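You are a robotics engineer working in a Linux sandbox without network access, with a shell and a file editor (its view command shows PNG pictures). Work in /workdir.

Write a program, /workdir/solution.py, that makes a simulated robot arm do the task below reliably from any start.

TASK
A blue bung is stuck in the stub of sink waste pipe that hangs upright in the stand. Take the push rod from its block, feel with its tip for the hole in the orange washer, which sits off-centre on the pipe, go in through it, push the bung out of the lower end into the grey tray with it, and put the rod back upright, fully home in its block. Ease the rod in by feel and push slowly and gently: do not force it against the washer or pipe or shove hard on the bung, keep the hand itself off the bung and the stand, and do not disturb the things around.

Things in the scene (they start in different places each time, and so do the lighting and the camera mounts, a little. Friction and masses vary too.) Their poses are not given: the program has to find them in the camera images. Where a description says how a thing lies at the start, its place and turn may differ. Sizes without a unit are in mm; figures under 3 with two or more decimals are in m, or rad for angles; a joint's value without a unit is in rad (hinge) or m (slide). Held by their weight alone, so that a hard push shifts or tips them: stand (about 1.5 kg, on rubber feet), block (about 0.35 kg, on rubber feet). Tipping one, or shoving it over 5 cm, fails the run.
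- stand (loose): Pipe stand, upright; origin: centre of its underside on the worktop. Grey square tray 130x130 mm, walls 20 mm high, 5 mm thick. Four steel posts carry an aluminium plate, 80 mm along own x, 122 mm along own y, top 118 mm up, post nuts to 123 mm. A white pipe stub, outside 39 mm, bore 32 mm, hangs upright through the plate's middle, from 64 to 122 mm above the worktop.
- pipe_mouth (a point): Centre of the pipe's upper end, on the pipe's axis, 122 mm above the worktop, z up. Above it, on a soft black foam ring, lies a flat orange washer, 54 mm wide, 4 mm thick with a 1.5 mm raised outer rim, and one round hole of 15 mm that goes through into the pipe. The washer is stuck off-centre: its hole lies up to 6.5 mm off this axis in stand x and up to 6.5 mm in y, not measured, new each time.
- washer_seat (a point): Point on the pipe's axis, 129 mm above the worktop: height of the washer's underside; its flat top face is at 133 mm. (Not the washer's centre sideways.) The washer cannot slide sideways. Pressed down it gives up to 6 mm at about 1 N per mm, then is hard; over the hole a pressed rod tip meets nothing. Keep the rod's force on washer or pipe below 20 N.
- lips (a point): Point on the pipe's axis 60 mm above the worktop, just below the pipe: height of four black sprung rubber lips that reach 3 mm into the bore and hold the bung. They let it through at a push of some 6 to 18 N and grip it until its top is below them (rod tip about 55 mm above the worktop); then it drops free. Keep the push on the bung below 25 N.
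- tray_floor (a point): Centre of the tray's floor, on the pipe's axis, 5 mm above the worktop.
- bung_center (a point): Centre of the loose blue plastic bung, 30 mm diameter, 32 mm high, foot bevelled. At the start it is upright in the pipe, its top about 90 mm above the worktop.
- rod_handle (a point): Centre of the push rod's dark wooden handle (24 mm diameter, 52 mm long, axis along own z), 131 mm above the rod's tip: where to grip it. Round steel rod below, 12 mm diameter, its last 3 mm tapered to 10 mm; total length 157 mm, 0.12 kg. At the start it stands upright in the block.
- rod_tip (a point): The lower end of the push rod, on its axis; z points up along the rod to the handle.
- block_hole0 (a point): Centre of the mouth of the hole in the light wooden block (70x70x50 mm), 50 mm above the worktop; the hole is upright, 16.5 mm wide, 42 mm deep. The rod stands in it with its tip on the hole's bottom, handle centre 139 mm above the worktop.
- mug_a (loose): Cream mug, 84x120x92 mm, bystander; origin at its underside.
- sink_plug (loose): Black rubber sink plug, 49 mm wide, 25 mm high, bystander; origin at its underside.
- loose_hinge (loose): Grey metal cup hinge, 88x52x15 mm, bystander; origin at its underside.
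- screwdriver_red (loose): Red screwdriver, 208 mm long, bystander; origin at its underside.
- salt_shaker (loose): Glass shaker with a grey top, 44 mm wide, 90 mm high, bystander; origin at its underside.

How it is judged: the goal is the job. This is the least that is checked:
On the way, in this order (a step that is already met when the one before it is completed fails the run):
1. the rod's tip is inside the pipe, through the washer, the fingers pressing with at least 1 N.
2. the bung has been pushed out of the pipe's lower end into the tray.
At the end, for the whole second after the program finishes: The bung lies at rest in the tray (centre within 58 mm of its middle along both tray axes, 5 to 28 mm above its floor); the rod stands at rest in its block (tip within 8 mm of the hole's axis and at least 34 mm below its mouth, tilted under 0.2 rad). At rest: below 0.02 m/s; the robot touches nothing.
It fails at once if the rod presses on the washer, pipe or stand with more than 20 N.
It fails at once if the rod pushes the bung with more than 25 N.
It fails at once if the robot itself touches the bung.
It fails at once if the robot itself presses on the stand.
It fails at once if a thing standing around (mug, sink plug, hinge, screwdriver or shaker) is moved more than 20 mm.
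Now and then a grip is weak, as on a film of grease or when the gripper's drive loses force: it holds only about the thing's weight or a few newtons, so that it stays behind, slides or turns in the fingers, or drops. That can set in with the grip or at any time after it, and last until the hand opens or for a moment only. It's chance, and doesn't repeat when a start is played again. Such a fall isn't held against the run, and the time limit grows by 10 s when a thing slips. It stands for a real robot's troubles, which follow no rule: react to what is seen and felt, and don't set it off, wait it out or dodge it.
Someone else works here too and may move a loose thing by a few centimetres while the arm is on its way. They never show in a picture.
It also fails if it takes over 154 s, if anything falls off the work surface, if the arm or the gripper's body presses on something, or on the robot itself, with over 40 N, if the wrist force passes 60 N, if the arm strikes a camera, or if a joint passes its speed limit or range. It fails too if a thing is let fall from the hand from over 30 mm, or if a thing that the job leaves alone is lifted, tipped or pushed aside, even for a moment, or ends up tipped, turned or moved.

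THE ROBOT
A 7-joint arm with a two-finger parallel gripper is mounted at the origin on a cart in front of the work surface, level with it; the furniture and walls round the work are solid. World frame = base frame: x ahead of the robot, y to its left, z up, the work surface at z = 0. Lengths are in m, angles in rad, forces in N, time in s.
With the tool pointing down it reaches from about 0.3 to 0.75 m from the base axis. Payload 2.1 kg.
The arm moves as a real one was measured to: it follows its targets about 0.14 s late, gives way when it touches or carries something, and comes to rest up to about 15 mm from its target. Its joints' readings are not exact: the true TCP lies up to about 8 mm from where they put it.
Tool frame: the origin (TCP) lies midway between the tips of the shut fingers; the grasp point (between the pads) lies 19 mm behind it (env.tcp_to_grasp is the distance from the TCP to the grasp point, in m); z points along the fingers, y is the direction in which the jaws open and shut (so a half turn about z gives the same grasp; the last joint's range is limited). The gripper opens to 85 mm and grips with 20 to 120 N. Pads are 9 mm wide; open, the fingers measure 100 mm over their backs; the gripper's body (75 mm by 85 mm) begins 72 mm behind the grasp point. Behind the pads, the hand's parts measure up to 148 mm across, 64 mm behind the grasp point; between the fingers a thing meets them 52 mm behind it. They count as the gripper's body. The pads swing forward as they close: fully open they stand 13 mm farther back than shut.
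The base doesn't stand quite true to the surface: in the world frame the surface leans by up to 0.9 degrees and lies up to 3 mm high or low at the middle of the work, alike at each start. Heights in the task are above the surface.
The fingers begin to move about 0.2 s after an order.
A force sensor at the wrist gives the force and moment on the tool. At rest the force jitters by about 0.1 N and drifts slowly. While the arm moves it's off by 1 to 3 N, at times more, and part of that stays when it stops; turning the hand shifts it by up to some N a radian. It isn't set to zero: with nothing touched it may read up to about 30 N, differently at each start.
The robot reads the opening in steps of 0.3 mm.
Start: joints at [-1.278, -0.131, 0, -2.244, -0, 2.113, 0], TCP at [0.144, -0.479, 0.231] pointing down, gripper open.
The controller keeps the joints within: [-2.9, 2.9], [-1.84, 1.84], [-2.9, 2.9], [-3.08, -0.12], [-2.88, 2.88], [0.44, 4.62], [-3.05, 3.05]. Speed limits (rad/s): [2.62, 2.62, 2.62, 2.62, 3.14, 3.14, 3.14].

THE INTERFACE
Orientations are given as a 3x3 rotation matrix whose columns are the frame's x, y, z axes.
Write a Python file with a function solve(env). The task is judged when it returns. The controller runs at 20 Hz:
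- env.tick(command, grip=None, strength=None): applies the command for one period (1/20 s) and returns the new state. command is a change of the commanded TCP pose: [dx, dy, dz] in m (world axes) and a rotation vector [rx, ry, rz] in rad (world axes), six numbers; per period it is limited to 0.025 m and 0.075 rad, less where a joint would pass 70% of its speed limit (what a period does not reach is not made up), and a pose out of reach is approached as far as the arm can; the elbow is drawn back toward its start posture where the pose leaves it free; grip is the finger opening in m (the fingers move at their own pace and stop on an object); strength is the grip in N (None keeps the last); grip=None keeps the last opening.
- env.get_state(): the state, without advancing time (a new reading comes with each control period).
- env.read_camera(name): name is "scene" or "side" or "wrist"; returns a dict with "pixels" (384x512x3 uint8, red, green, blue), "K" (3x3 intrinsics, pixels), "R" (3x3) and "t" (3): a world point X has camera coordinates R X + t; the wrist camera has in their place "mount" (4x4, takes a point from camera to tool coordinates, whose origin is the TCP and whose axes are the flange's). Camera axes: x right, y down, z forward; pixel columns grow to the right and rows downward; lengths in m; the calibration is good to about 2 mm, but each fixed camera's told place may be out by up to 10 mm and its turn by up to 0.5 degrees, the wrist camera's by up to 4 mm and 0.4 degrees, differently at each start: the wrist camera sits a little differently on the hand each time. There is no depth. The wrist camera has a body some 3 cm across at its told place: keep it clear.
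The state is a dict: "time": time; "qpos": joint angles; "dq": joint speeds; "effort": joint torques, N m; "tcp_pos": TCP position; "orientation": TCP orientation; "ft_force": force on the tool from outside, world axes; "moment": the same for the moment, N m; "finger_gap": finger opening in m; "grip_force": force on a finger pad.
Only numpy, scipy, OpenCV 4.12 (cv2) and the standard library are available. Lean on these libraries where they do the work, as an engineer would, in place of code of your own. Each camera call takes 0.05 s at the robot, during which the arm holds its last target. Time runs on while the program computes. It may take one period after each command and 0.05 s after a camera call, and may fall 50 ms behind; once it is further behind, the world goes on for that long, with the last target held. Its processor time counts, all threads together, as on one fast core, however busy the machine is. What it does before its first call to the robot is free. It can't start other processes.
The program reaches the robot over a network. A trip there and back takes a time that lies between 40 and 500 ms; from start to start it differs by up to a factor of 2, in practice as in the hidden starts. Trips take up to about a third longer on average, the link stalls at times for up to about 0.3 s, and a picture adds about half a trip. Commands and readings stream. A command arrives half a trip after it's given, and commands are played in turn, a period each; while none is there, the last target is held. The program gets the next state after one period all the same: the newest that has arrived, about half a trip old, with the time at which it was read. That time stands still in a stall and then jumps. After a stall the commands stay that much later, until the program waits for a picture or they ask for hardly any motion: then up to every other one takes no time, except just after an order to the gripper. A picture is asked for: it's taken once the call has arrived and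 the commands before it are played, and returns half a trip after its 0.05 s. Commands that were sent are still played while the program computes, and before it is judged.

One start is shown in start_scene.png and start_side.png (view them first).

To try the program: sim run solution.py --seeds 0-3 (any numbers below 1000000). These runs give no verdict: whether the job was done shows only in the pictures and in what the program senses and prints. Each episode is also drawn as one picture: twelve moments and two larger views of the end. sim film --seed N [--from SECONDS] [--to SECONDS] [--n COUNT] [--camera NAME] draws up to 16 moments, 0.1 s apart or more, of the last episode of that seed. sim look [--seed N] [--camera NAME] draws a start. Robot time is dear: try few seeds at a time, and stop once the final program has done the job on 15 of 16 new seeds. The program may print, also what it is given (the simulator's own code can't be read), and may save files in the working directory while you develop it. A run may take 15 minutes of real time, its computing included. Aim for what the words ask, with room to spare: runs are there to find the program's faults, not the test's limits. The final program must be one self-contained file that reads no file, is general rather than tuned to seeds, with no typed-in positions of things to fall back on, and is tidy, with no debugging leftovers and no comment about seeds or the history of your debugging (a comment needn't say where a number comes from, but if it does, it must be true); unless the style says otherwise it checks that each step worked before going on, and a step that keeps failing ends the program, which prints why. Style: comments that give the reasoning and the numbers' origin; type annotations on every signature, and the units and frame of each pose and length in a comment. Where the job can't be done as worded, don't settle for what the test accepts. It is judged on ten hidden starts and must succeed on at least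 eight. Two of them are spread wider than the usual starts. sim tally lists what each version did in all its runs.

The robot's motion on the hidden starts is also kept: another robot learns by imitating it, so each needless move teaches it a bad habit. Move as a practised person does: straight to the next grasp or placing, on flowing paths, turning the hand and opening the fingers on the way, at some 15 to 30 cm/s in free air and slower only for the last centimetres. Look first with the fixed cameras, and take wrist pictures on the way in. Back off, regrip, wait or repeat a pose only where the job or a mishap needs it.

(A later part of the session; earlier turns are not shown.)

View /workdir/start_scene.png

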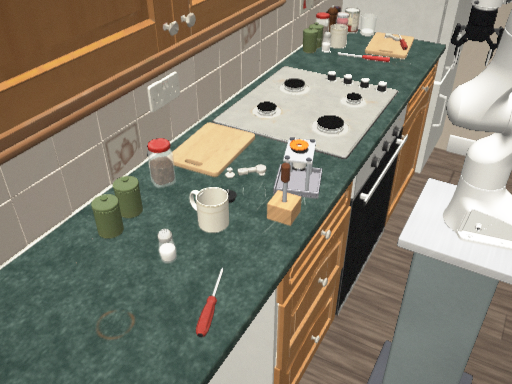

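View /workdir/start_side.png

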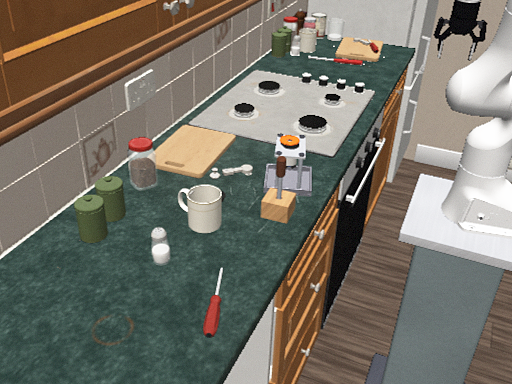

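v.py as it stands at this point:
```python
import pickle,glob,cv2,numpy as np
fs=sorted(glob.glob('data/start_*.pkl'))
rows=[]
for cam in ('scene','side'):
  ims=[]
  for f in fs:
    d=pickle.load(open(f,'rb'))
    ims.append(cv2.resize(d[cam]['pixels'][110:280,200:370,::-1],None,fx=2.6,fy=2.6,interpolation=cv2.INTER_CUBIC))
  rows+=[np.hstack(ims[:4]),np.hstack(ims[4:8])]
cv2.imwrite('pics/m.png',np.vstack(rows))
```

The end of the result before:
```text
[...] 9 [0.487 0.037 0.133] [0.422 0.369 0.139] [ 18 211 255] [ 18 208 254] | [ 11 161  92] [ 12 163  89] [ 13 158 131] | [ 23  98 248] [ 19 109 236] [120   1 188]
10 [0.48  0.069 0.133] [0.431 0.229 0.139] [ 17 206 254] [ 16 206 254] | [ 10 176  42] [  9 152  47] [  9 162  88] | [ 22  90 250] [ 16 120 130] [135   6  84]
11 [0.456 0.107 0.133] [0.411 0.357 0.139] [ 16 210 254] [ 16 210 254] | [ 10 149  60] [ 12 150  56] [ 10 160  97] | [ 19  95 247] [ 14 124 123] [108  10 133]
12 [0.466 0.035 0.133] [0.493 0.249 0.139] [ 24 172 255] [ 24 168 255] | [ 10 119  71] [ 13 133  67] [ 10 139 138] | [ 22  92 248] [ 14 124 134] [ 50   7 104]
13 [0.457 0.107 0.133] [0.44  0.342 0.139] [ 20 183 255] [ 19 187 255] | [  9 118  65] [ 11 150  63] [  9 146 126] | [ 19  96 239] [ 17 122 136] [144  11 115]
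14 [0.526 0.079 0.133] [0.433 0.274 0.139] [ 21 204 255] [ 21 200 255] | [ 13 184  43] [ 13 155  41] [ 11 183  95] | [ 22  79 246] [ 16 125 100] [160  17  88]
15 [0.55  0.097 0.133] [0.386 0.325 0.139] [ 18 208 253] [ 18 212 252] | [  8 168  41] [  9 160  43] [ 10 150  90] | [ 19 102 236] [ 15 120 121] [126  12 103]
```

```bash
cd /workdir; cat > coarse.py <<'E'
import numpy as np, cv2
def bp(c,uv,z):
    o=-c['R'].T@c['t']; d=c['R'].T@np.linalg.solve(c['K'],[uv[0],uv[1],1]); return o+d*(z-o[2])/d[2]
def pr(c,X):
    x=(np.atleast_2d(X)@c['R'].T+c['t'])@c['K'].T; return x[:,:2]/x[:,2:]
def samp(m,uv):
    return cv2.remap(m.astype(np.float32),uv[None].astype(np.float32),None,cv2.INTER_LINEAR)[0]
def ring(p,r,n=24):
    a=np.arange(n)*2*np.pi/n; return p+r*np.c_[np.cos(a),np.sin(a),0*a]
def find(c):
    hsv=cv2.cvtColor(c['pixels'],cv2.COLOR_RGB2HSV)
    org=cv2.inRange(hsv,(8,120,200),(30,255,255))//255
    dark=cv2.inRange(hsv,(0,70,20),(20,255,160))//255
    wood=cv2.inRange(hsv,(12,45,170),(32,140,255))//255
    res=[]
    for m,z in((org,.133),(dark,.139)):
        n,l,st,ce=cv2.connectedComponentsWithStats(m); out=[]
        for i in range(1,n):
            if not 30<st[i,4]<600: continue
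            p=bp(c,ce[i],z)
            if not(.25<np.hypot(*p[:2])<.85):continue
            if m is org: s=samp(m,pr(c,ring(p,.018))).mean()-samp(m,pr(c,ring(p,.04))).mean()
            else:
                ax=p+np.outer(np.linspace(-.02,.02,9),[0,0,1]); side=c['R'][0]*.022
                s=samp(m,pr(c,ax)).mean()-samp(m,pr(c,np.r_[ax+side,ax-side])).mean()
                s*=samp(wood,pr(c,ring(p-[0,0,.089],.022))).mean()
            out.append((round(float(s),2),p))
        out.sort(key=lambda t:-t[0]); res.append(out)
    return res
if __name__=='__main__':
    import pickle,glob
    np.set_printoptions(precision=3,suppress=True,linewidth=200)
    for f in sorted(glob.glob('data/start_*.pkl')):
        d=pickle.load(open(f,'rb'))
        for n in('scene','side'):
            w,h=find(d[n]);print(w[:2],'|',h[:2])
E
python3 coarse.py
(sed '/^if __name__/,$d' coarse.py; cat <<'E'
import pickle,time
from scipy.spatial.transform import Rotation as Rot
def solve(env):
    s=env.get_state(); cmd=s['tcp_pos'].copy(); Rc=s['orientation'].copy(); log=[];pics=[]
    def tick(p,R,**k):
        nonlocal cmd,Rc
        s=env.tick(np.r_[p-cmd,Rot.from_matrix(R@Rc.T).as_rotvec()],**k); cmd=p.copy();Rc=R.copy(); log.append((cmd.copy(),Rc.copy(),s)); return s
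    def move(p,R,T,**k):
        p0=cmd.copy();R0=Rc.copy();rv=Rot.from_matrix(R@R0.T).as_rotvec();n=int(T*20)
        for i in range(1,n+1):
            u=i/n;u=u*u*(3-2*u); tick(p0+(p-p0)*u,Rot.from_rotvec(rv*u).as_matrix()@R0,**k)
    def hold(T,**k):
        for i in range(int(T*20)):tick(cmd,Rc,**k)
    def pic(n='wrist'):
        a=env.get_state(); c=env.read_camera(n); b=env.get_state(); pics.append((n,c,a,b)); return c
    w,h=find(pic('scene')); w2,h2=find(pic('side'))
    w=(w[0][1]+w2[0][1])/2;h=(h[0][1]+h2[0][1])/2
    y=np.arctan2(h[1],h[0]); R=np.array([[np.cos(y),np.sin(y),0],[np.sin(y),-np.cos(y),0],[0,0,-1]])
    move(np.r_[h[:2],.24],R,4.5); pic(); hold(1.5); pic()
    move(np.r_[h[:2],.195],R,.8); hold(1.5); pic()
    hold(1,grip=0.05);pic(); hold(1.2,grip=0.024);pic();hold(1.2,grip=0.0);pic(); hold(1,grip=.024)
    for d in ([.003,0,0],[-.003,0,0],[0,.003,0],[0,-.003,0],[0,0,.003],[0,0,-.003]):
        move(cmd+d,R,.3);hold(1)
    move(np.r_[w[:2],.275],R,1.5); hold(1.5); pic()
    move(np.r_[w[:2],.175],R,5); hold(1.5); pic()
    pickle.dump(dict(log=log,pics=pics,w=w,h=h),open('data/ex1_%d.pkl'%(time.time_ns()//1000%10**10),'wb'))
E
) > ex1.py; sim run ex1.py --seeds 0-2
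```

```text
[(1.0, array([0.506, 0.17 , 0.133])), (0.26, array([0.281, 0.496, 0.133]))] | [(0.93, array([0.445, 0.364, 0.139])), (0.01, array([0.284, 0.382, 0.139]))]
[(1.0, array([0.502, 0.156, 0.133])), (0.14, array([0.286, 0.468, 0.133]))] | [(0.91, array([0.441, 0.354, 0.139])), (0.0, array([ 0.477, -0.635,  0.139]))]
[(1.0, array([0.468, 0.038, 0.133])), (0.08, array([0.206, 0.678, 0.133]))] | [(0.92, array([0.406, 0.372, 0.139])), (0.03, array([0.32 , 0.479, 0.139]))]
[(1.0, array([0.487, 0.034, 0.133])), (0.13, array([0.298, 0.484, 0.133]))] | [(0.92, array([0.423, 0.368, 0.139])), (0.0, array([0.615, 0.265, 0.139]))]
[(1.0, array([0.482, 0.083, 0.133])), (0.27, array([0.28 , 0.481, 0.133]))] | [(0.92, array([0.433, 0.238, 0.139])), (0.0, array([ 0.487, -0.69 ,  0.139]))]
[(1.0, array([0.48 , 0.068, 0.133])), (0.06, array([0.198, 0.755, 0.133]))] | [(0.91, array([0.432, 0.226, 0.139])), (0.0, array([ 0.49 , -0.66 ,  0.139]))]
[(1.0, array([0.453, 0.079, 0.133])), (0.27, array([0.264, 0.478, 0.133]))] | [(0.92, array([0.409, 0.334, 0.139])), (0.0, array([ 0.465, -0.587,  0.139]))]
[(1.0, array([0.457, 0.104, 0.133])), (0.03, array([0.263, 0.391, 0.133]))] | [(0.91, array([0.412, 0.354, 0.139])), (0.0, array([ 0.437, -0.713,  0.139]))]
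[(1.0, array([0.451, 0.03 , 0.133])), (0.4, array([0.261, 0.49 , 0.133]))] | [(0.92, array([0.481, 0.243, 0.139])), (-0.0, array([ 0.454, -0.65 ,  0.139]))]
[(1.0, array([0.466, 0.032, 0.133])), (0.2, array([0.283, 0.378, 0.133]))] | [(0.92, array([0.494, 0.246, 0.139])), (0.0, array([ 0.476, -0.608,  0.139]))]
[(1.0, array([0.459, 0.087, 0.133])), (0.32, array([0.277, 0.475, 0.133]))] | [(0.93, array([0.44 , 0.327, 0.139])), (-0.0, array([ 0.482, -0.688,  0.139]))]
[(1.0, array([0.458, 0.106, 0.133])), (0.12, array([0.287, 0.372, 0.133]))] | [(0.93, array([0.44 , 0.34 , 0.139])), (-0.0, array([ 0.478, -0.608,  0.139]))]
[(1.0, array([0.536, 0.063, 0.133])), (0.37, array([0.281, 0.486, 0.133]))] | [(0.92, array([0.444, 0.26 , 0.139])), (0.0, array([ 0.491, -0.688,  0.139]))]
[(1.0, array([0.525, 0.078, 0.133])), (0.14, array([0.292, 0.53 , 0.133]))] | [(0.92, array([0.433, 0.271, 0.139])), (0.0, array([ 0.477, -0.609,  0.139]))]
[(1.0, array([0.566, 0.099, 0.133])), (0.2, array([0.292, 0.434, 0.133]))] | [(0.92, array([0.399, 0.325, 0.139])), (-0.0, array([ 0.495, -0.676,  0.139]))]
[(1.0, array([0.552, 0.094, 0.133])), (0.06, array([0.273, 0.365, 0.133]))] | [(0.92, array([0.387, 0.323, 0.139])), (0.0, array([ 0.476, -0.649,  0.139]))]
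seed 0: ran (40.03 s)
  peaks (forces smoothed over 0.04 s; joint_speed as a share of its limit): {'wrist_N': 1.99, 'joint_speed': 0.26}
seed 1: ran (40.32 s)
  peaks (forces smoothed over 0.04 s; joint_speed as a share of its limit): {'wrist_N': 0.85, 'joint_speed': 0.25}
seed 2: ran (40.53 s)
  peaks (forces smoothed over 0.04 s; joint_speed as a share of its limit): {'wrist_N': 1.4, 'joint_speed': 0.26}
seed 0 drawn, picture: /workdir/pics/film_11_0.png
seed 1 drawn, picture: /workdir/pics/film_11_1.png
seed 2 drawn, picture: /workdir/pics/film_11_2.png
3 run
```

```bash
cd /workdir; cat > v3.py <<'E'
import pickle,glob,cv2,numpy as np
from scipy.spatial.transform import Rotation as Rot
np.set_printoptions(precision=2,suppress=True,linewidth=200)
fs=sorted(glob.glob('data/ex1_*.pkl'));rows=[]
for f in fs:
    d=pickle.load(open(f,'rb'));P=d['pics']
    rows.append(np.hstack([P[i][1]['pixels'][...,::-1] for i in (3,4,6,9)]))
    print([(round(a['time'],2),round(b['time'],2),(b['tcp_pos']*1e3)) for n,c,a,b in P])
cv2.imwrite('pics/m.png',np.vstack(rows))
d=pickle.load(open(fs[0],'rb'));f0=d['log'][0][2]['ft_force']
for i,(c,R,s) in enumerate(d['log']):
    if i%4==0:print(i,round(s['time'],2),c*1e3,(s['tcp_pos']-c)*1e3,np.degrees(Rot.from_matrix(s['orientation']@R.T).as_rotvec()),s['ft_force']-f0,round(s['finger_gap']*1e3,1),round(s['grip_force'],1))
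E
python3 v3.py; python3 -c "import matplotlib"
```

View /workdir/pics/m.png

```text
[(0.0, 0.58, array([ 144.29, -478.64,  231.49])), (0.58, 1.43, array([ 144.29, -478.64,  231.49])), (5.94, 6.88, array([412.28, 368.28, 236.53])), (8.38, 9.19, array([412.82, 367.99, 236.39])), (11.53, 12.47, array([414.75, 369.7 , 192.99])), (13.48, 14.39, array([415.12, 369.32, 192.84])), (15.58, 16.5, array([415.42, 369.01, 192.76])), (17.69, 18.6, array([415.6 , 368.81, 192.72])), (30.45, 31.55, array([480.61,  36.16, 269.29])), (38.03, 38.93, array([477.2 ,  35.34, 176.71]))]
[(0.0, 0.54, array([ 144.29, -478.64,  231.49])), (0.54, 1.41, array([ 144.29, -478.64,  231.49])), (5.85, 6.78, array([408.21, 342.08, 236.42])), (8.31, 9.21, array([408.01, 342.14, 237.23])), (11.51, 12.3, array([409.97, 343.97, 194.07])), (13.36, 14.19, array([410.07, 343.88, 194.04])), (15.38, 16.23, array([410.14, 343.8 , 194.02])), (17.46, 18.34, array([410.19, 343.75, 194.01])), (30.09, 31.18, array([460.29,  92.26, 269.97])), (37.67, 38.44, array([454.86,  90.12, 176.79]))]
[(0.0, 0.57, array([ 144.29, -478.64,  231.49])), (0.57, 1.51, array([ 144.29, -478.64,  231.49])), (6.02, 6.93, array([440.04, 357.56, 236.6 ])), (8.42, 9.28, array([442.16, 356.26, 235.91])), (11.62, 12.5, array([444.11, 357.38, 192.99])), (13.52, 14.4, array([444.61, 356.82, 192.8 ])), (15.63, 16.58, array([445.01, 356.36, 192.69])), (17.73, 18.64, array([445.25, 356.07, 192.65])), (30.45, 31.42, array([508.96, 164.89, 267.86])), (37.87, 38.77, array([504.1 , 162.29, 176.18]))]
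0 1.48 [ 144.4  -478.33  231.5 ] [-0.1  -0.31 -0.01] [ 0.    0.   -0.04] [0. 0. 0.] 85.4 0.0
4 1.68 [ 146.71 -471.07  231.57] [-2.42 -7.57 -0.08] [ 0.   -0.   -1.03] [ 0.07 -0.02  0.19] 85.4 0.0
8 1.81 [ 151.86 -454.88  231.73] [ -7.57 -23.76  -0.24] [ 0.   -0.   -3.22] [ 0.17 -0.12  0.15] 85.4 0.0
12 2.09 [ 159.58 -430.63  231.98] [-15.29 -48.01  -0.48] [-0.  -0.  -6.5] [ 0.01 -0.08  0.2 ] 85.4 0.0
16 2.29 [ 169.58 -399.23  232.29] [-24.91 -78.8   -1.31] [  0.06   0.03 -10.69] [0.18 0.1  0.1 ] 85.4 0.0
20 2.47 [ 181.57 -361.57  232.67] [ -33.4  -111.45   -4.97] [  0.42   0.25 -15.  ] [-0.34 -0.92 -0.62] 85.4 0.0
24 2.67 [ 195.27 -318.55  233.1 ] [ -39.39 -138.31   -7.87] [  0.74   0.58 -18.27] [-0.98 -0.18 -0.76] 85.4 0.0
28 2.87 [ 210.4  -271.06  233.57] [ -45.83 -162.     -7.23] [  0.6    0.82 -21.24] [-0.68  0.21  0.17] 85.4 0.0
32 3.02 [ 226.66 -219.98  234.09] [ -53.96 -188.18   -6.59] [  0.32   1.06 -24.62] [ 0.37 -0.83 -0.05] 85.4 0.0
36 3.28 [ 243.77 -166.23  234.62] [ -54.1  -191.02   -5.82] [  0.37   1.26 -25.13] [ 0.58 -0.32 -1.48] 85.4 0.0
40 3.49 [ 261.46 -110.69  235.18] [ -55.93 -198.7    -5.14] [  0.46   1.41 -26.39] [-0.84  0.6   0.38] 85.4 0.0
44 3.69 [279.43 -54.25 235.75] [ -57.57 -204.59   -4.33] [  0.45   1.55 -27.47] [-0.22 -0.86  1.26] 85.4 0.0
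48 3.89 [297.4    2.18 236.31] [ -58.54 -207.13   -3.46] [  0.31   1.59 -28.13] [-0.01  1.65  0.97] 85.4 0.0
52 4.09 [315.09  57.72 236.87] [ -58.79 -206.67   -2.77] [  0.13   1.39 -27.9 ] [ 1.46 -0.31 -1.12] 85.4 0.0
56 4.29 [332.2  111.48 237.41] [ -58.4  -204.01   -2.35] [ -0.02   0.95 -26.82] [ 0.79  2.16 -0.41] 85.4 0.0
60 4.5 [348.47 162.55 237.92] [ -59.77 -196.21   -4.7 ] [ -0.24   0.75 -25.62] [-2.17  3.36  2.29] 85.4 0.0
64 4.65 [363.59 210.04 238.4 ] [ -66.64 -203.68   -4.72] [ -0.71   0.   -26.43] [-0.23  0.61  1.43] 85.4 0.0
68 4.84 [377.29 253.07 238.83] [ -66.45 -197.41   -0.87] [ -1.16  -1.41 -25.12] [ 0.23  4.28 -0.21] 85.4 0.0
72 5.06 [389.28 290.72 239.2 ] [ -60.26 -178.21    0.83] [ -0.84  -1.87 -22.45] [-1.15  1.31 -1.02] 85.4 0.0
76 5.29 [399.28 322.12 239.52] [ -51.8  -148.53    0.23] [  0.1   -1.31 -18.97] [-1.04  3.06 -1.47] 85.4 0.0
80 5.49 [407.   346.37 239.76] [ -44.81 -127.49    0.01] [  0.1   -0.97 -16.02] [-1.93  2.67 -0.2 ] 85.4 0.0
84 5.68 [412.16 362.57 239.92] [ -37.34 -104.62   -0.04] [  0.05  -0.71 -12.82] [ 0.55  2.04 -0.74] 85.4 0.0
88 5.89 [414.47 369.82 240.  ] [-27.68 -74.89  -0.23] [ 0.06 -0.43 -8.74] [-0.01  0.48  0.32] 85.4 0.0
92 7.01 [414.57 370.14 240.  ] [-2.21 -1.9  -3.37] [0.83 0.17 0.19] [-1.05  2.21  0.14] 85.4 0.0
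96 7.22 [414.57 370.14 240.  ] [-2.23 -1.9  -3.37] [0.83 0.17 0.19] [-1.13  2.26  0.13] 85.4 0.0
100 7.42 [414.57 370.14 240.  ] [-2.23 -1.89 -3.37] [0.83 0.17 0.19] [-1.33  2.21  0.11] 85.4 0.0
104 7.59 [414.57 370.14 240.  ] [-2.12 -2.01 -3.39] [0.82 0.17 0.18] [-1.31  2.19  0.36] 85.4 0.0
108 7.79 [414.57 370.14 240.  ] [-2.02 -2.06 -3.43] [0.81 0.16 0.17] [-1.43  2.29  0.03] 85.4 0.0
112 7.97 [414.57 370.14 240.  ] [-2.02 -2.02 -3.47] [0.79 0.15 0.17] [-1.29  2.1   0.11] 85.4 0.0
116 8.22 [414.57 370.14 240.  ] [-1.94 -2.07 -3.51] [0.77 0.13 0.17] [-1.38  2.12  0.08] 85.4 0.0
120 9.25 [414.57 370.14 239.49] [-1.75 -2.14 -3.11] [0.71 0.09 0.17] [-1.18  1.98 -0.01] 85.4 0.0
124 9.5 [414.57 370.14 229.56] [-1.7  -2.21  6.82] [0.71 0.09 0.16] [-1.17  2.01 -0.  ] 85.4 0.0
128 9.62 [414.57 370.14 213.3 ] [-1.69 -2.21 23.08] [0.71 0.09 0.16] [-1.31  1.97  0.02] 85.4 0.0
132 9.9 [414.57 370.14 199.15] [-1.7  -2.21 37.23] [0.71 0.09 0.16] [-1.34  2.02  0.16] 85.4 0.0
136 10.1 [414.57 370.14 195.  ] [-1.74 -2.32 40.76] [0.67 0.14 0.15] [-1.08  1.75  0.08] 85.4 0.0
140 10.28 [414.57 370.14 195.  ] [-2.1  -1.93 34.63] [0.5  0.57 0.17] [-1.2   1.83  0.37] 85.4 0.0
144 10.51 [414.57 370.14 195.  ] [-0.57 -0.06 16.61] [0.55 0.85 0.23] [-1.11  2.46  0.31] 85.4 0.0
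148 10.7 [414.57 370.14 195.  ] [-0.57  0.06  2.12] [0.46 1.07 0.29] [-0.55  3.47 -0.39] 85.4 0.0
152 10.9 [414.57 370.14 195.  ] [-0.64  0.09 -1.56] [0.39 1.14 0.3 ] [-1.26  1.85  0.55] 85.4 0.0
156 11.03 [414.57 370.14 195.  ] [-0.51  0.19 -1.59] [0.38 1.09 0.31] [-1.18  1.67  0.16] 85.4 0.0
160 11.28 [414.57 370.14 195.  ] [-0.36  0.08 -1.7 ] [0.32 1.04 0.3 ] [-1.41  2.09  0.39] 85.4 0.0
164 11.47 [414.57 370.14 195.  ] [-0.22 -0.06 -1.78] [0.28 1.01 0.3 ] [-1.46  1.68  0.32] 85.4 0.0
168 12.62 [414.57 370.14 195.  ] [ 0.2  -0.46 -2.01] [0.14 0.89 0.28] [-1.08  1.86  0.25] 85.4 0.0
172 12.82 [414.57 370.14 195.  ] [ 0.23 -0.48 -2.01] [0.14 0.89 0.28] [-1.12  1.81  0.37] 85.4 0.0
176 12.96 [414.57 370.14 195.  ] [ 0.22 -0.47 -2.01] [0.14 0.89 0.28] [-0.88  1.87  0.19] 85.4 0.0
180 13.2 [414.57 370.14 195.  ] [ 0.24 -0.5  -2.02] [0.14 0.89 0.28] [-1.1  1.9  0.2] 85.4 0.0
184 13.43 [414.57 370.14 195.  ] [ 0.36 -0.59 -2.05] [0.11 0.86 0.27] [-1.16  1.78  0.13] 64.5 0.0
188 14.46 [414.57 370.14 195.  ] [ 0.56 -0.82 -2.16] [0.02 0.79 0.27] [-1.01  2.15  0.11] 50.0 0.0
192 14.74 [414.57 370.14 195.  ] [ 0.58 -0.85 -2.16] [0.02 0.79 0.27] [-1.01  2.15  0.15] 50.0 0.0
196 14.93 [414.57 370.14 195.  ] [ 0.58 -0.84 -2.16] [0.02 0.79 0.27] [-0.89  2.14 -0.12] 50.0 0.0
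200 15.05 [414.57 370.14 195.  ] [ 0.59 -0.85 -2.16] [0.02 0.79 0.27] [-0.96  2.15  0.08] 50.0 0.0
204 15.34 [414.57 370.14 195.  ] [ 0.67 -0.92 -2.18] [-0.    0.77  0.26] [-1.07  2.18  0.12] 24.4 0.0
208 15.53 [414.57 370.14 195.  ] [ 0.7  -0.96 -2.2 ] [-0.02  0.75  0.26] [-1.22  2.17  0.19] 24.1 0.0
212 16.62 [414.57 370.14 195.  ] [ 0.86 -1.13 -2.25] [-0.08  0.7   0.26] [-1.24  2.4   0.25] 24.1 0.0
216 16.79 [414.57 370.14 195.  ] [ 0.87 -1.15 -2.25] [-0.08  0.7   0.25] [-1.06  2.25  0.23] 24.1 0.0
220 17.05 [414.57 370.14 195.  ] [ 0.87 -1.14 -2.24] [-0.08  0.7   0.25] [-1.19  2.23  0.21] 24.1 0.0
224 17.25 [414.57 370.14 195.  ] [ 0.88 -1.15 -2.25] [-0.08  0.7   0.25] [-1.13  2.32  0.16] 19.1 0.0
228 17.46 [414.57 370.14 195.  ] [ 0.91 -1.19 -2.25] [-0.09  0.7   0.25] [-1.18  2.23  0.06] 0.0 0.0
232 17.55 [414.57 370.14 195.  ] [ 0.92 -1.2  -2.25] [-0.09  0.69  0.25] [-1.24  2.32  0.11] 0.0 0.0
236 18.8 [414.57 370.14 195.  ] [ 1.05 -1.33 -2.28] [-0.14  0.65  0.25] [-1.13  2.35  0.28] 0.0 0.0
240 18.97 [414.57 370.14 195.  ] [ 1.05 -1.33 -2.28] [-0.14  0.65  0.25] [-1.13  2.52  0.25] 0.0 0.0
244 19.2 [414.57 370.14 195.  ] [ 1.05 -1.33 -2.28] [-0.14  0.65  0.25] [-1.26  2.38  0.34] 0.0 0.0
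248 19.39 [414.57 370.14 195.  ] [ 1.06 -1.35 -2.28] [-0.14  0.65  0.25] [-1.12  2.47  0.33] 1.3 0.0
252 19.59 [414.57 370.14 195.  ] [ 1.07 -1.35 -2.28] [-0.14  0.65  0.25] [-1.41  2.31  0.18] 23.8 0.0
256 19.8 [416.07 370.14 195.  ] [-0.41 -1.38 -2.29] [-0.15  0.64  0.25] [-1.29  2.41  0.36] 24.1 0.0
260 20.01 [417.57 370.14 195.  ] [-1.9  -1.39 -2.29] [-0.16  0.63  0.25] [-1.28  2.38  0.19] 24.1 0.0
264 20.2 [417.57 370.14 195.  ] [-1.87 -1.42 -2.29] [-0.16  0.63  0.24] [-1.25  2.47  0.18] 24.1 0.0
268 20.4 [417.57 370.14 195.  ] [-1.84 -1.44 -2.29] [-0.17  0.62  0.24] [-1.17  2.5   0.18] 24.1 0.0
272 20.58 [417.57 370.14 195.  ] [-1.18 -1.92 -2.24] [-0.15  0.59  0.16] [-1.24  2.38 -0.47] 24.1 0.0
276 20.76 [417.57 370.14 195.  ] [-0.34 -2.68 -2.21] [-0.14  0.57  0.05] [-1.27  2.41  0.13] 24.1 0.0
280 20.98 [417.34 370.14 195.  ] [-0.07 -2.73 -2.21] [-0.15  0.56  0.04] [-1.22  2.14 -0.02] 24.1 0.0
284 21.19 [414.79 370.14 195.  ] [ 2.39 -2.63 -2.22] [-0.15  0.56  0.06] [-1.32  2.42 -0.05] 24.1 0.0
288 21.41 [414.57 370.14 195.  ] [ 2.65 -2.66 -2.22] [-0.16  0.55  0.06] [-1.29  2.27 -0.04] 24.1 0.0
292 21.58 [414.57 370.14 195.  ] [ 2.67 -2.68 -2.22] [-0.16  0.55  0.05] [-1.42  2.38 -0.09] 24.1 0.0
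296 21.7 [414.57 370.14 195.  ] [ 2.61 -2.61 -2.21] [-0.16  0.55  0.06] [-1.33  2.21  0.31] 24.1 0.0
300 22.0 [414.57 370.14 195.  ] [ 1.45 -1.31 -2.22] [-0.16  0.55  0.24] [-0.96  1.75  0.02] 24.1 0.0
304 22.16 [414.57 370.14 195.  ] [ 1.34 -1.18 -2.22] [-0.16  0.55  0.26] [-1.29  1.7  -0.04] 24.1 0.0
308 22.38 [414.57 371.64 195.  ] [ 1.5  -2.86 -2.22] [-0.17  0.54  0.24] [-1.01  1.75  0.03] 24.1 0.0
312 22.61 [414.57 373.14 195.  ] [ 1.51 -4.38 -2.22] [-0.17  0.54  0.24] [-1.19  1.79  0.03] 24.1 0.0
316 22.74 [414.57 373.14 195.  ] [ 1.5  -4.35 -2.22] [-0.17  0.54  0.24] [-1.14  1.72  0.06] 24.1 0.0
320 22.9 [414.57 373.14 195.  ] [ 1.48 -4.34 -2.22] [-0.17  0.54  0.24] [-1.2   1.7   0.05] 24.1 0.0
324 23.12 [414.57 373.14 195.  ] [ 0.73 -3.49 -2.22] [-0.18  0.54  0.36] [-1.53  1.7   0.3 ] 24.1 0.0
328 23.41 [414.57 373.14 195.  ] [ 0.04 -2.71 -2.22] [-0.18  0.54  0.47] [-1.37  2.29  0.27] 24.1 0.0
332 23.61 [414.57 372.91 195.  ] [ 0.18 -2.66 -2.23] [-0.18  0.54  0.44] [-1.35  2.18  0.34] 24.1 0.0
336 23.7 [414.57 370.36 195.  ] [ 0.2  -0.13 -2.22] [-0.18  0.54  0.44] [-1.51  2.08  0.52] 24.1 0.0
340 24.0 [414.57 370.14 195.  ] [ 0.19  0.12 -2.22] [-0.18  0.53  0.45] [-1.51  2.11  0.45] 24.1 0.0
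344 24.12 [414.57 370.14 195.  ] [ 0.18  0.12 -2.22] [-0.18  0.53  0.45] [-1.3   2.14  0.54] 24.1 0.0
348 24.4 [414.57 370.14 195.  ] [ 0.71 -0.47 -2.23] [-0.19  0.53  0.37] [-1.46  1.82  0.25] 24.1 0.0
352 24.55 [414.57 370.14 195.  ] [ 1.39 -1.24 -2.22] [-0.19  0.52  0.26] [-1.11  1.93  0.38] 24.1 0.0
356 24.8 [414.57 370.14 195.  ] [ 1.57 -1.44 -2.23] [-0.2   0.52  0.24] [-1.25  2.08  0.34] 24.1 0.0
360 24.94 [414.57 370.14 196.5 ] [ 1.57 -1.44 -3.73] [-0.2   0.52  0.24] [-1.21  1.98  0.31] 24.1 0.0
364 25.2 [414.57 370.14 198.  ] [ 1.57 -1.44 -5.22] [-0.2   0.52  0.24] [-1.33  1.98  0.27] 24.1 0.0
368 25.41 [414.57 370.14 198.  ] [ 1.57 -1.44 -5.23] [-0.2   0.52  0.24] [-1.35  2.01  0.3 ] 24.1 0.0
372 25.56 [414.57 370.14 198.  ] [ 1.57 -1.44 -5.22] [-0.2   0.52  0.24] [-1.27  1.8   0.38] 24.1 0.0
376 25.8 [414.57 370.14 198.  ] [ 1.56 -1.43 -5.23] [-0.2   0.52  0.24] [-1.24  1.94  0.41] 24.1 0.0
380 25.98 [414.57 370.14 198.  ] [ 1.56 -1.43 -5.22] [-0.2   0.52  0.24] [-1.28  1.96  0.3 ] 24.1 0.0
384 26.2 [414.57 370.14 197.78] [ 1.57 -1.43 -5.  ] [-0.2   0.52  0.24] [-1.22  1.86  0.35] 24.1 0.0
388 26.37 [414.57 370.14 195.22] [ 1.57 -1.44 -2.45] [-0.2   0.52  0.24] [-1.28  1.88  0.14] 24.1 0.0
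392 26.57 [414.57 370.14 195.  ] [ 1.57 -1.44 -2.23] [-0.2   0.52  0.24] [-1.28  1.73  0.25] 24.1 0.0
396 26.8 [414.57 370.14 195.  ] [ 1.57 -1.44 -2.23] [-0.2   0.52  0.24] [-1.31  1.95  0.26] 24.1 0.0
400 27.0 [414.57 370.14 195.  ] [ 1.57 -1.44 -2.22] [-0.2   0.52  0.24] [-1.35  1.8   0.19] 24.1 0.0
404 27.18 [414.57 370.14 195.  ] [ 1.58 -1.45 -2.23] [-0.2   0.52  0.24] [-1.27  1.92  0.34] 24.1 0.0
408 27.38 [414.57 370.14 195.  ] [ 1.58 -1.45 -2.23] [-0.2   0.52  0.24] [-1.39  1.73  0.22] 24.1 0.0
412 27.54 [416.33 360.78 197.24] [-0.18  7.89 -4.47] [-0.2   0.52  0.23] [-1.34  1.83  0.33] 24.1 0.0
416 27.77 [423.27 324.07 206.03] [ -7.12  44.6  -13.26] [-0.2   0.52  0.23] [-1.34  1.86  0.31] 24.1 0.0
420 27.98 [433.8  268.37 219.38] [-17.66 100.31 -26.61] [-0.2   0.52  0.24] [-1.25  1.9   0.19] 24.1 0.0
424 28.18 [446.13 203.16 235.  ] [-28.89 164.29 -42.23] [-0.21  0.51  0.07] [-2.08  2.33  0.37] 24.1 0.0
428 28.36 [458.45 137.95 250.62] [-34.3  217.5  -57.45] [-0.31  0.48 -0.48] [-1.39  2.88  0.99] 24.1 0.0
432 28.6 [468.98  82.24 263.97] [-28.32 220.13 -59.64] [-0.26  0.56 -0.68] [-0.41  3.21 -1.45] 24.1 0.0
436 28.77 [475.92  45.53 272.76] [-22.62 199.06 -52.61] [-0.09  0.61 -0.88] [-0.59  3.65 -0.25] 24.1 0.0
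440 28.9 [477.69  36.18 275.  ] [-17.22 165.81 -43.4 ] [-0.    0.55 -0.94] [-2.21  3.22 -0.24] 24.1 0.0
444 29.15 [477.69  36.18 275.  ] [ -6.2   89.19 -24.38] [ 0.2   0.42 -0.96] [-0.78  1.72  0.75] 24.1 0.0
448 29.4 [477.69  36.18 275.  ] [  0.7   27.68 -13.2 ] [ 0.5   0.26 -0.97] [-0.49  0.67  0.65] 24.1 0.0
452 29.61 [477.69  36.18 275.  ] [ 2.83  3.75 -8.79] [ 0.67  0.17 -1.02] [-1.18  1.15  0.46] 24.1 0.0
456 29.77 [477.69  36.18 275.  ] [ 3.06  2.53 -8.19] [ 0.6   0.13 -0.9 ] [-1.74  2.08  0.02] 24.1 0.0
460 29.93 [477.69  36.18 275.  ] [ 2.82  4.36 -7.81] [ 0.43  0.1  -0.66] [-1.78  1.56 -0.24] 24.1 0.0
464 30.2 [477.69  36.18 275.  ] [ 2.79  3.8  -7.28] [ 0.18  0.03 -0.66] [-1.45  2.29  0.  ] 24.1 0.0
468 30.38 [477.69  36.18 275.  ] [ 2.84  2.81 -6.94] [ 0.02 -0.01 -0.66] [-1.31  1.98  0.04] 24.1 0.0
472 31.7 [477.69  36.18 274.74] [ 2.92 -0.02 -5.45] [-0.68 -0.16 -0.5 ] [-1.24  2.28  0.06] 24.1 0.0
476 31.85 [477.69  36.18 273.6 ] [ 2.92 -0.02 -4.31] [-0.68 -0.16 -0.5 ] [-1.14  2.3  -0.09] 24.1 0.0
480 32.04 [477.69  36.18 271.64] [ 2.92 -0.02 -2.35] [-0.68 -0.16 -0.5 ] [-1.25  2.25  0.02] 24.1 0.0
484 32.26 [477.69  36.18 268.93] [ 2.93 -0.1   0.4 ] [-0.71 -0.17 -0.5 ] [-1.19  2.28 -0.04] 24.1 0.0
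488 32.48 [477.69  36.18 265.54] [ 2.99 -0.59  3.96] [-0.82 -0.19 -0.47] [-1.49  2.21  0.07] 24.1 0.0
492 32.65 [477.69  36.18 261.56] [ 3.02 -0.84  8.08] [-0.88 -0.21 -0.45] [-1.8   2.02 -0.08] 24.1 0.0
496 32.9 [477.69  36.18 257.07] [ 2.99 -0.87 12.73] [-0.87 -0.23 -0.44] [-1.65  2.2  -0.09] 24.1 0.0
500 33.08 [477.69  36.18 252.13] [ 1.91 -0.96 16.49] [-0.88 -0.08 -0.44] [-1.83  2.09  0.16] 24.1 0.0
504 33.27 [477.69  36.18 246.83] [-0.24 -1.11 19.2 ] [-0.9   0.22 -0.43] [-1.49  1.97 -0.14] 24.1 0.0
508 33.49 [477.69  36.18 241.23] [-0.88 -1.1  20.78] [-0.9   0.27 -0.42] [-1.34  2.2   0.45] 24.1 0.0
512 33.67 [477.69  36.18 235.43] [-0.86 -1.08 22.4 ] [-0.9   0.29 -0.41] [-1.62  2.18  0.45] 24.1 0.0
516 33.89 [477.69  36.18 229.49] [-0.77 -1.06 22.9 ] [-0.91  0.3  -0.41] [-2.22  1.88  0.27] 24.1 0.0
520 34.05 [477.69  36.18 223.5 ] [-0.72 -1.04 24.82] [-0.9   0.29 -0.41] [-0.93  2.32  0.51] 24.1 0.0
524 34.27 [477.69  36.18 217.53] [-0.7  -1.02 24.49] [-0.9   0.29 -0.4 ] [-0.51  2.1   0.03] 24.1 0.0
528 34.47 [477.69  36.18 211.65] [-0.68 -1.   24.78] [-0.9  0.3 -0.4] [-1.11  2.1  -0.22] 24.1 0.0
532 34.65 [477.69  36.18 205.94] [-0.66 -0.98 25.05] [-0.9   0.3  -0.39] [-1.37  2.23  0.12] 24.1 0.0
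536 34.87 [477.69  36.18 200.48] [-0.63 -0.95 24.04] [-0.9   0.3  -0.39] [-1.4   1.68  0.52] 24.1 0.0
540 35.04 [477.69  36.18 195.35] [-0.62 -0.94 23.97] [-0.9   0.3  -0.38] [-1.7   2.11 -0.38] 24.1 0.0
544 35.26 [477.69  36.18 190.62] [-0.6  -0.92 22.35] [-0.9   0.3  -0.38] [-0.69  1.93  0.12] 24.1 0.0
548 35.51 [477.69  36.18 186.38] [-0.59 -0.9  19.53] [-0.9   0.3  -0.37] [-1.73  2.32 -0.09] 24.1 0.0
552 35.69 [477.69  36.18 182.69] [-0.57 -0.88 18.31] [-0.9   0.3  -0.37] [-1.01  2.15 -0.46] 24.1 0.0
556 35.88 [477.69  36.18 179.63] [-0.56 -0.87 16.53] [-0.9   0.31 -0.37] [-0.8   2.24  0.06] 24.1 0.0
560 36.08 [477.69  36.18 177.28] [-0.54 -0.86 14.24] [-0.9   0.31 -0.37] [-1.69  2.59 -0.32] 24.1 0.0
564 36.26 [477.69  36.18 175.72] [-0.53 -0.85 12.14] [-0.9   0.32 -0.36] [-1.79  2.53 -0.04] 24.1 0.0
568 36.51 [477.69  36.18 175.03] [-0.52 -0.84  8.37] [-0.9   0.32 -0.36] [-1.79  2.13  0.23] 24.1 0.0
572 36.65 [477.69  36.18 175.  ] [-0.51 -0.84  6.31] [-0.9   0.33 -0.36] [-1.51  1.86  0.32] 24.1 0.0
576 36.88 [477.69  36.18 175.  ] [-0.51 -0.83  3.65] [-0.9   0.33 -0.36] [-0.88  2.08 -0.06] 24.1 0.0
580 37.07 [477.69  36.18 175.  ] [-0.51 -0.83  2.32] [-0.9   0.34 -0.36] [-0.9   2.51  0.11] 24.1 0.0
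584 37.23 [477.69  36.18 175.  ] [-0.51 -0.84  1.74] [-0.91  0.35 -0.36] [-1.2   2.45  0.01] 24.1 0.0
588 37.49 [477.69  36.18 175.  ] [-0.49 -0.84  1.68] [-0.91  0.35 -0.36] [-1.16  2.42  0.15] 24.1 0.0
592 37.59 [477.69  36.18 175.  ] [-0.49 -0.84  1.69] [-0.9   0.34 -0.36] [-1.11  2.44  0.17] 24.1 0.0
596 37.91 [477.69  36.18 175.  ] [-0.49 -0.84  1.69] [-0.9   0.35 -0.36] [-1.15  2.5   0.29] 24.1 0.0
Traceback (most recent call last):
  File "<string>", line 1, in <module>
    import matplotlib
ModuleNotFoundError: No module named 'matplotlib'
```

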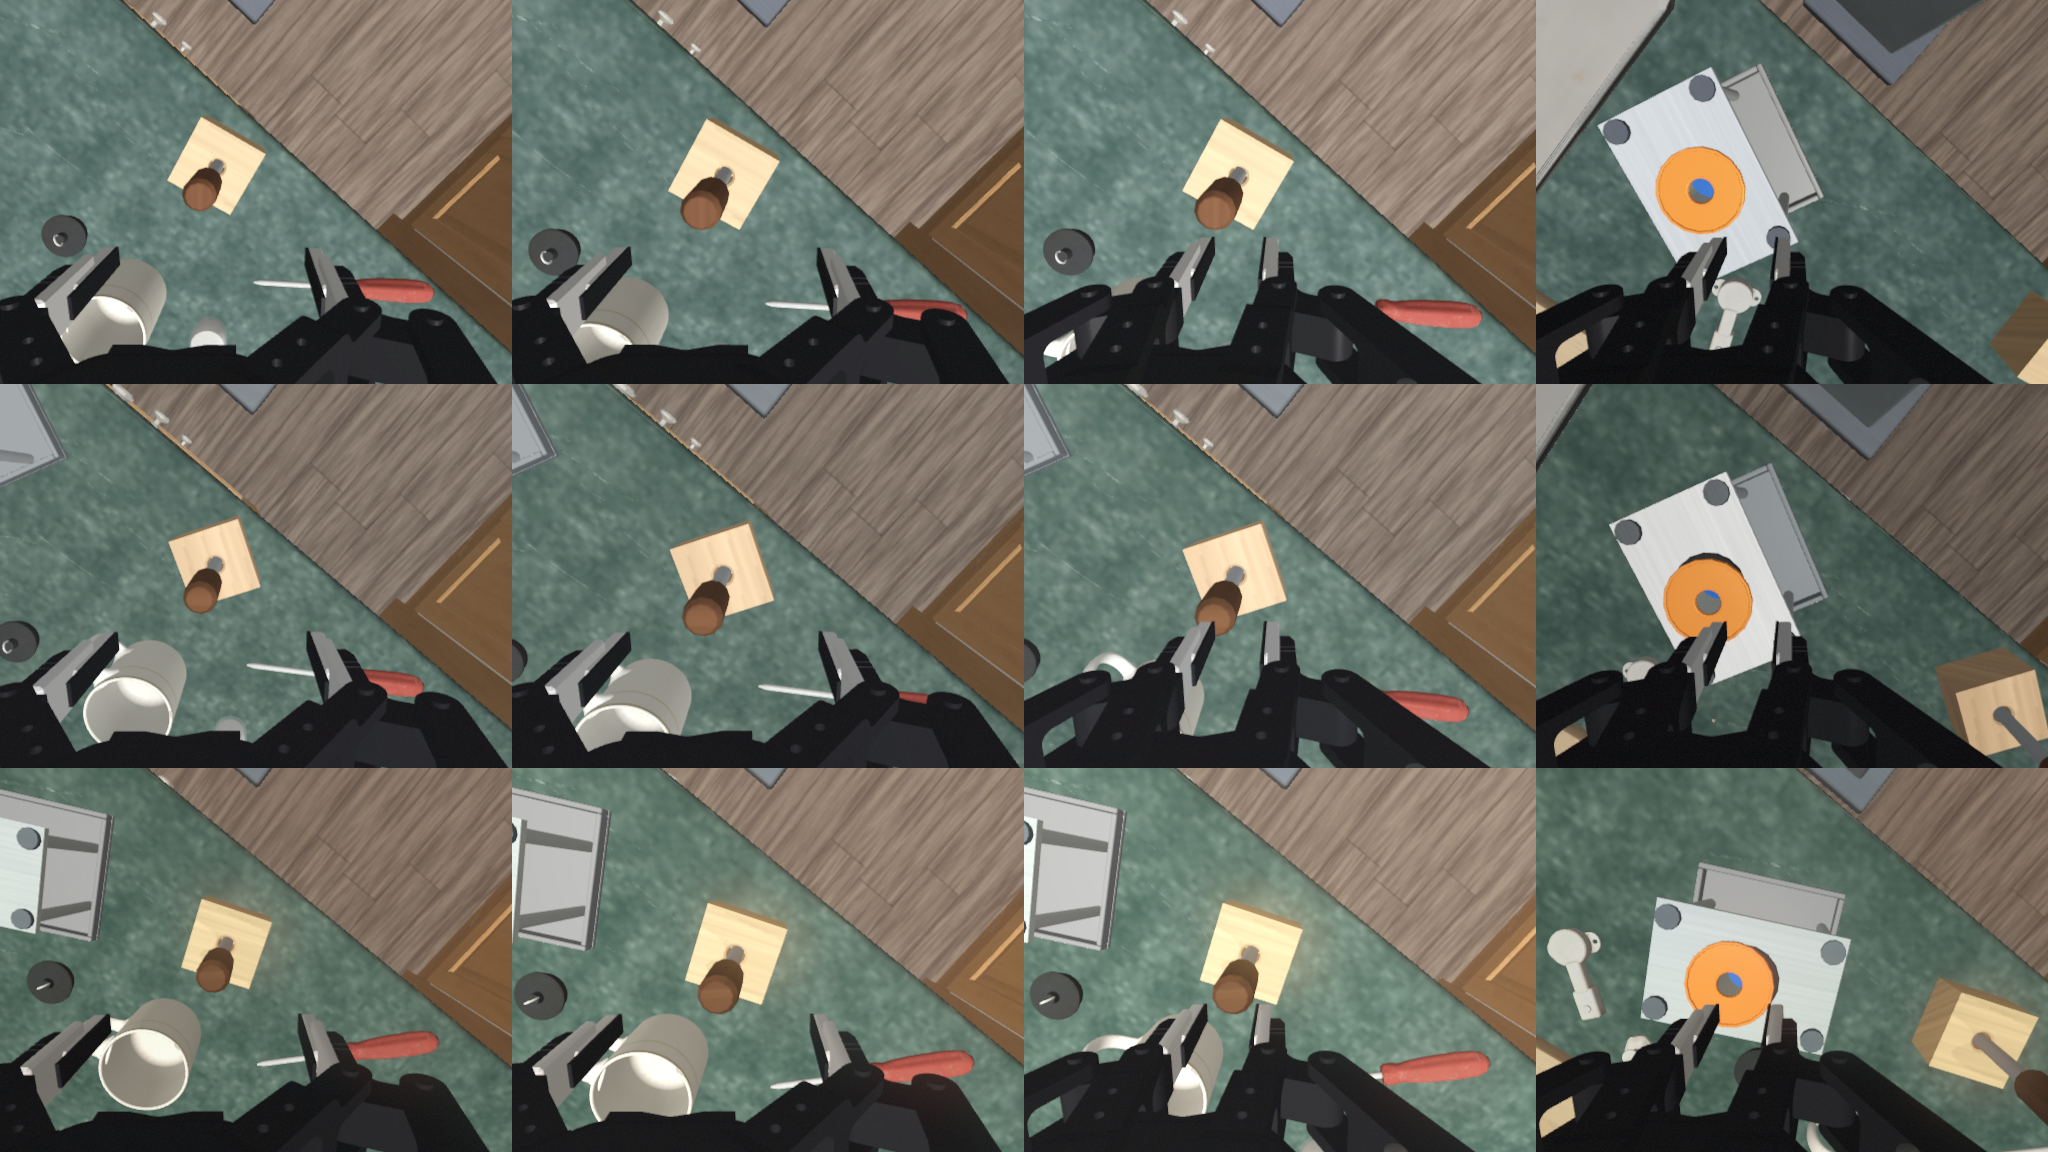

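```bash
cd /workdir; cat > v4.py <<'E'
import pickle,glob,cv2,numpy as np
fs=sorted(glob.glob('data/ex1_*.pkl'))
d=pickle.load(open(fs[1],'rb'));P=d['pics']
def crop(c,gap,zt,box,k=6):
    x0,y0,x1,y1=box
    im=cv2.resize(c['pixels'][y0:y1,x0:x1,::-1],None,fx=k,fy=k,interpolation=cv2.INTER_CUBIC)
    im=(255*(im/255.)**.7).astype(np.uint8)
    M=np.linalg.inv(c['mount'])
    for sy in(-1,1):
      for x in(-.0045,.0045):
        for z in(zt,zt-.0375):
          p=c['K']@(M@[x,sy*gap/2,z,1])[:3];p=p[:2]/p[2]
          cv2.circle(im,tuple(int(v) for v in (p-[x0,y0]+.5)*k),3,(0,0,255),-1)
    return im
a=crop(P[4][1],.0854,-.013,(20,225,360,335)); b=crop(P[5][1],.05,-.0035,(20,120,360,335))
cv2.imwrite('pics/m.png',np.vstack([a,b]))
E
python3 v4.py
```

View /workdir/pics/m.png

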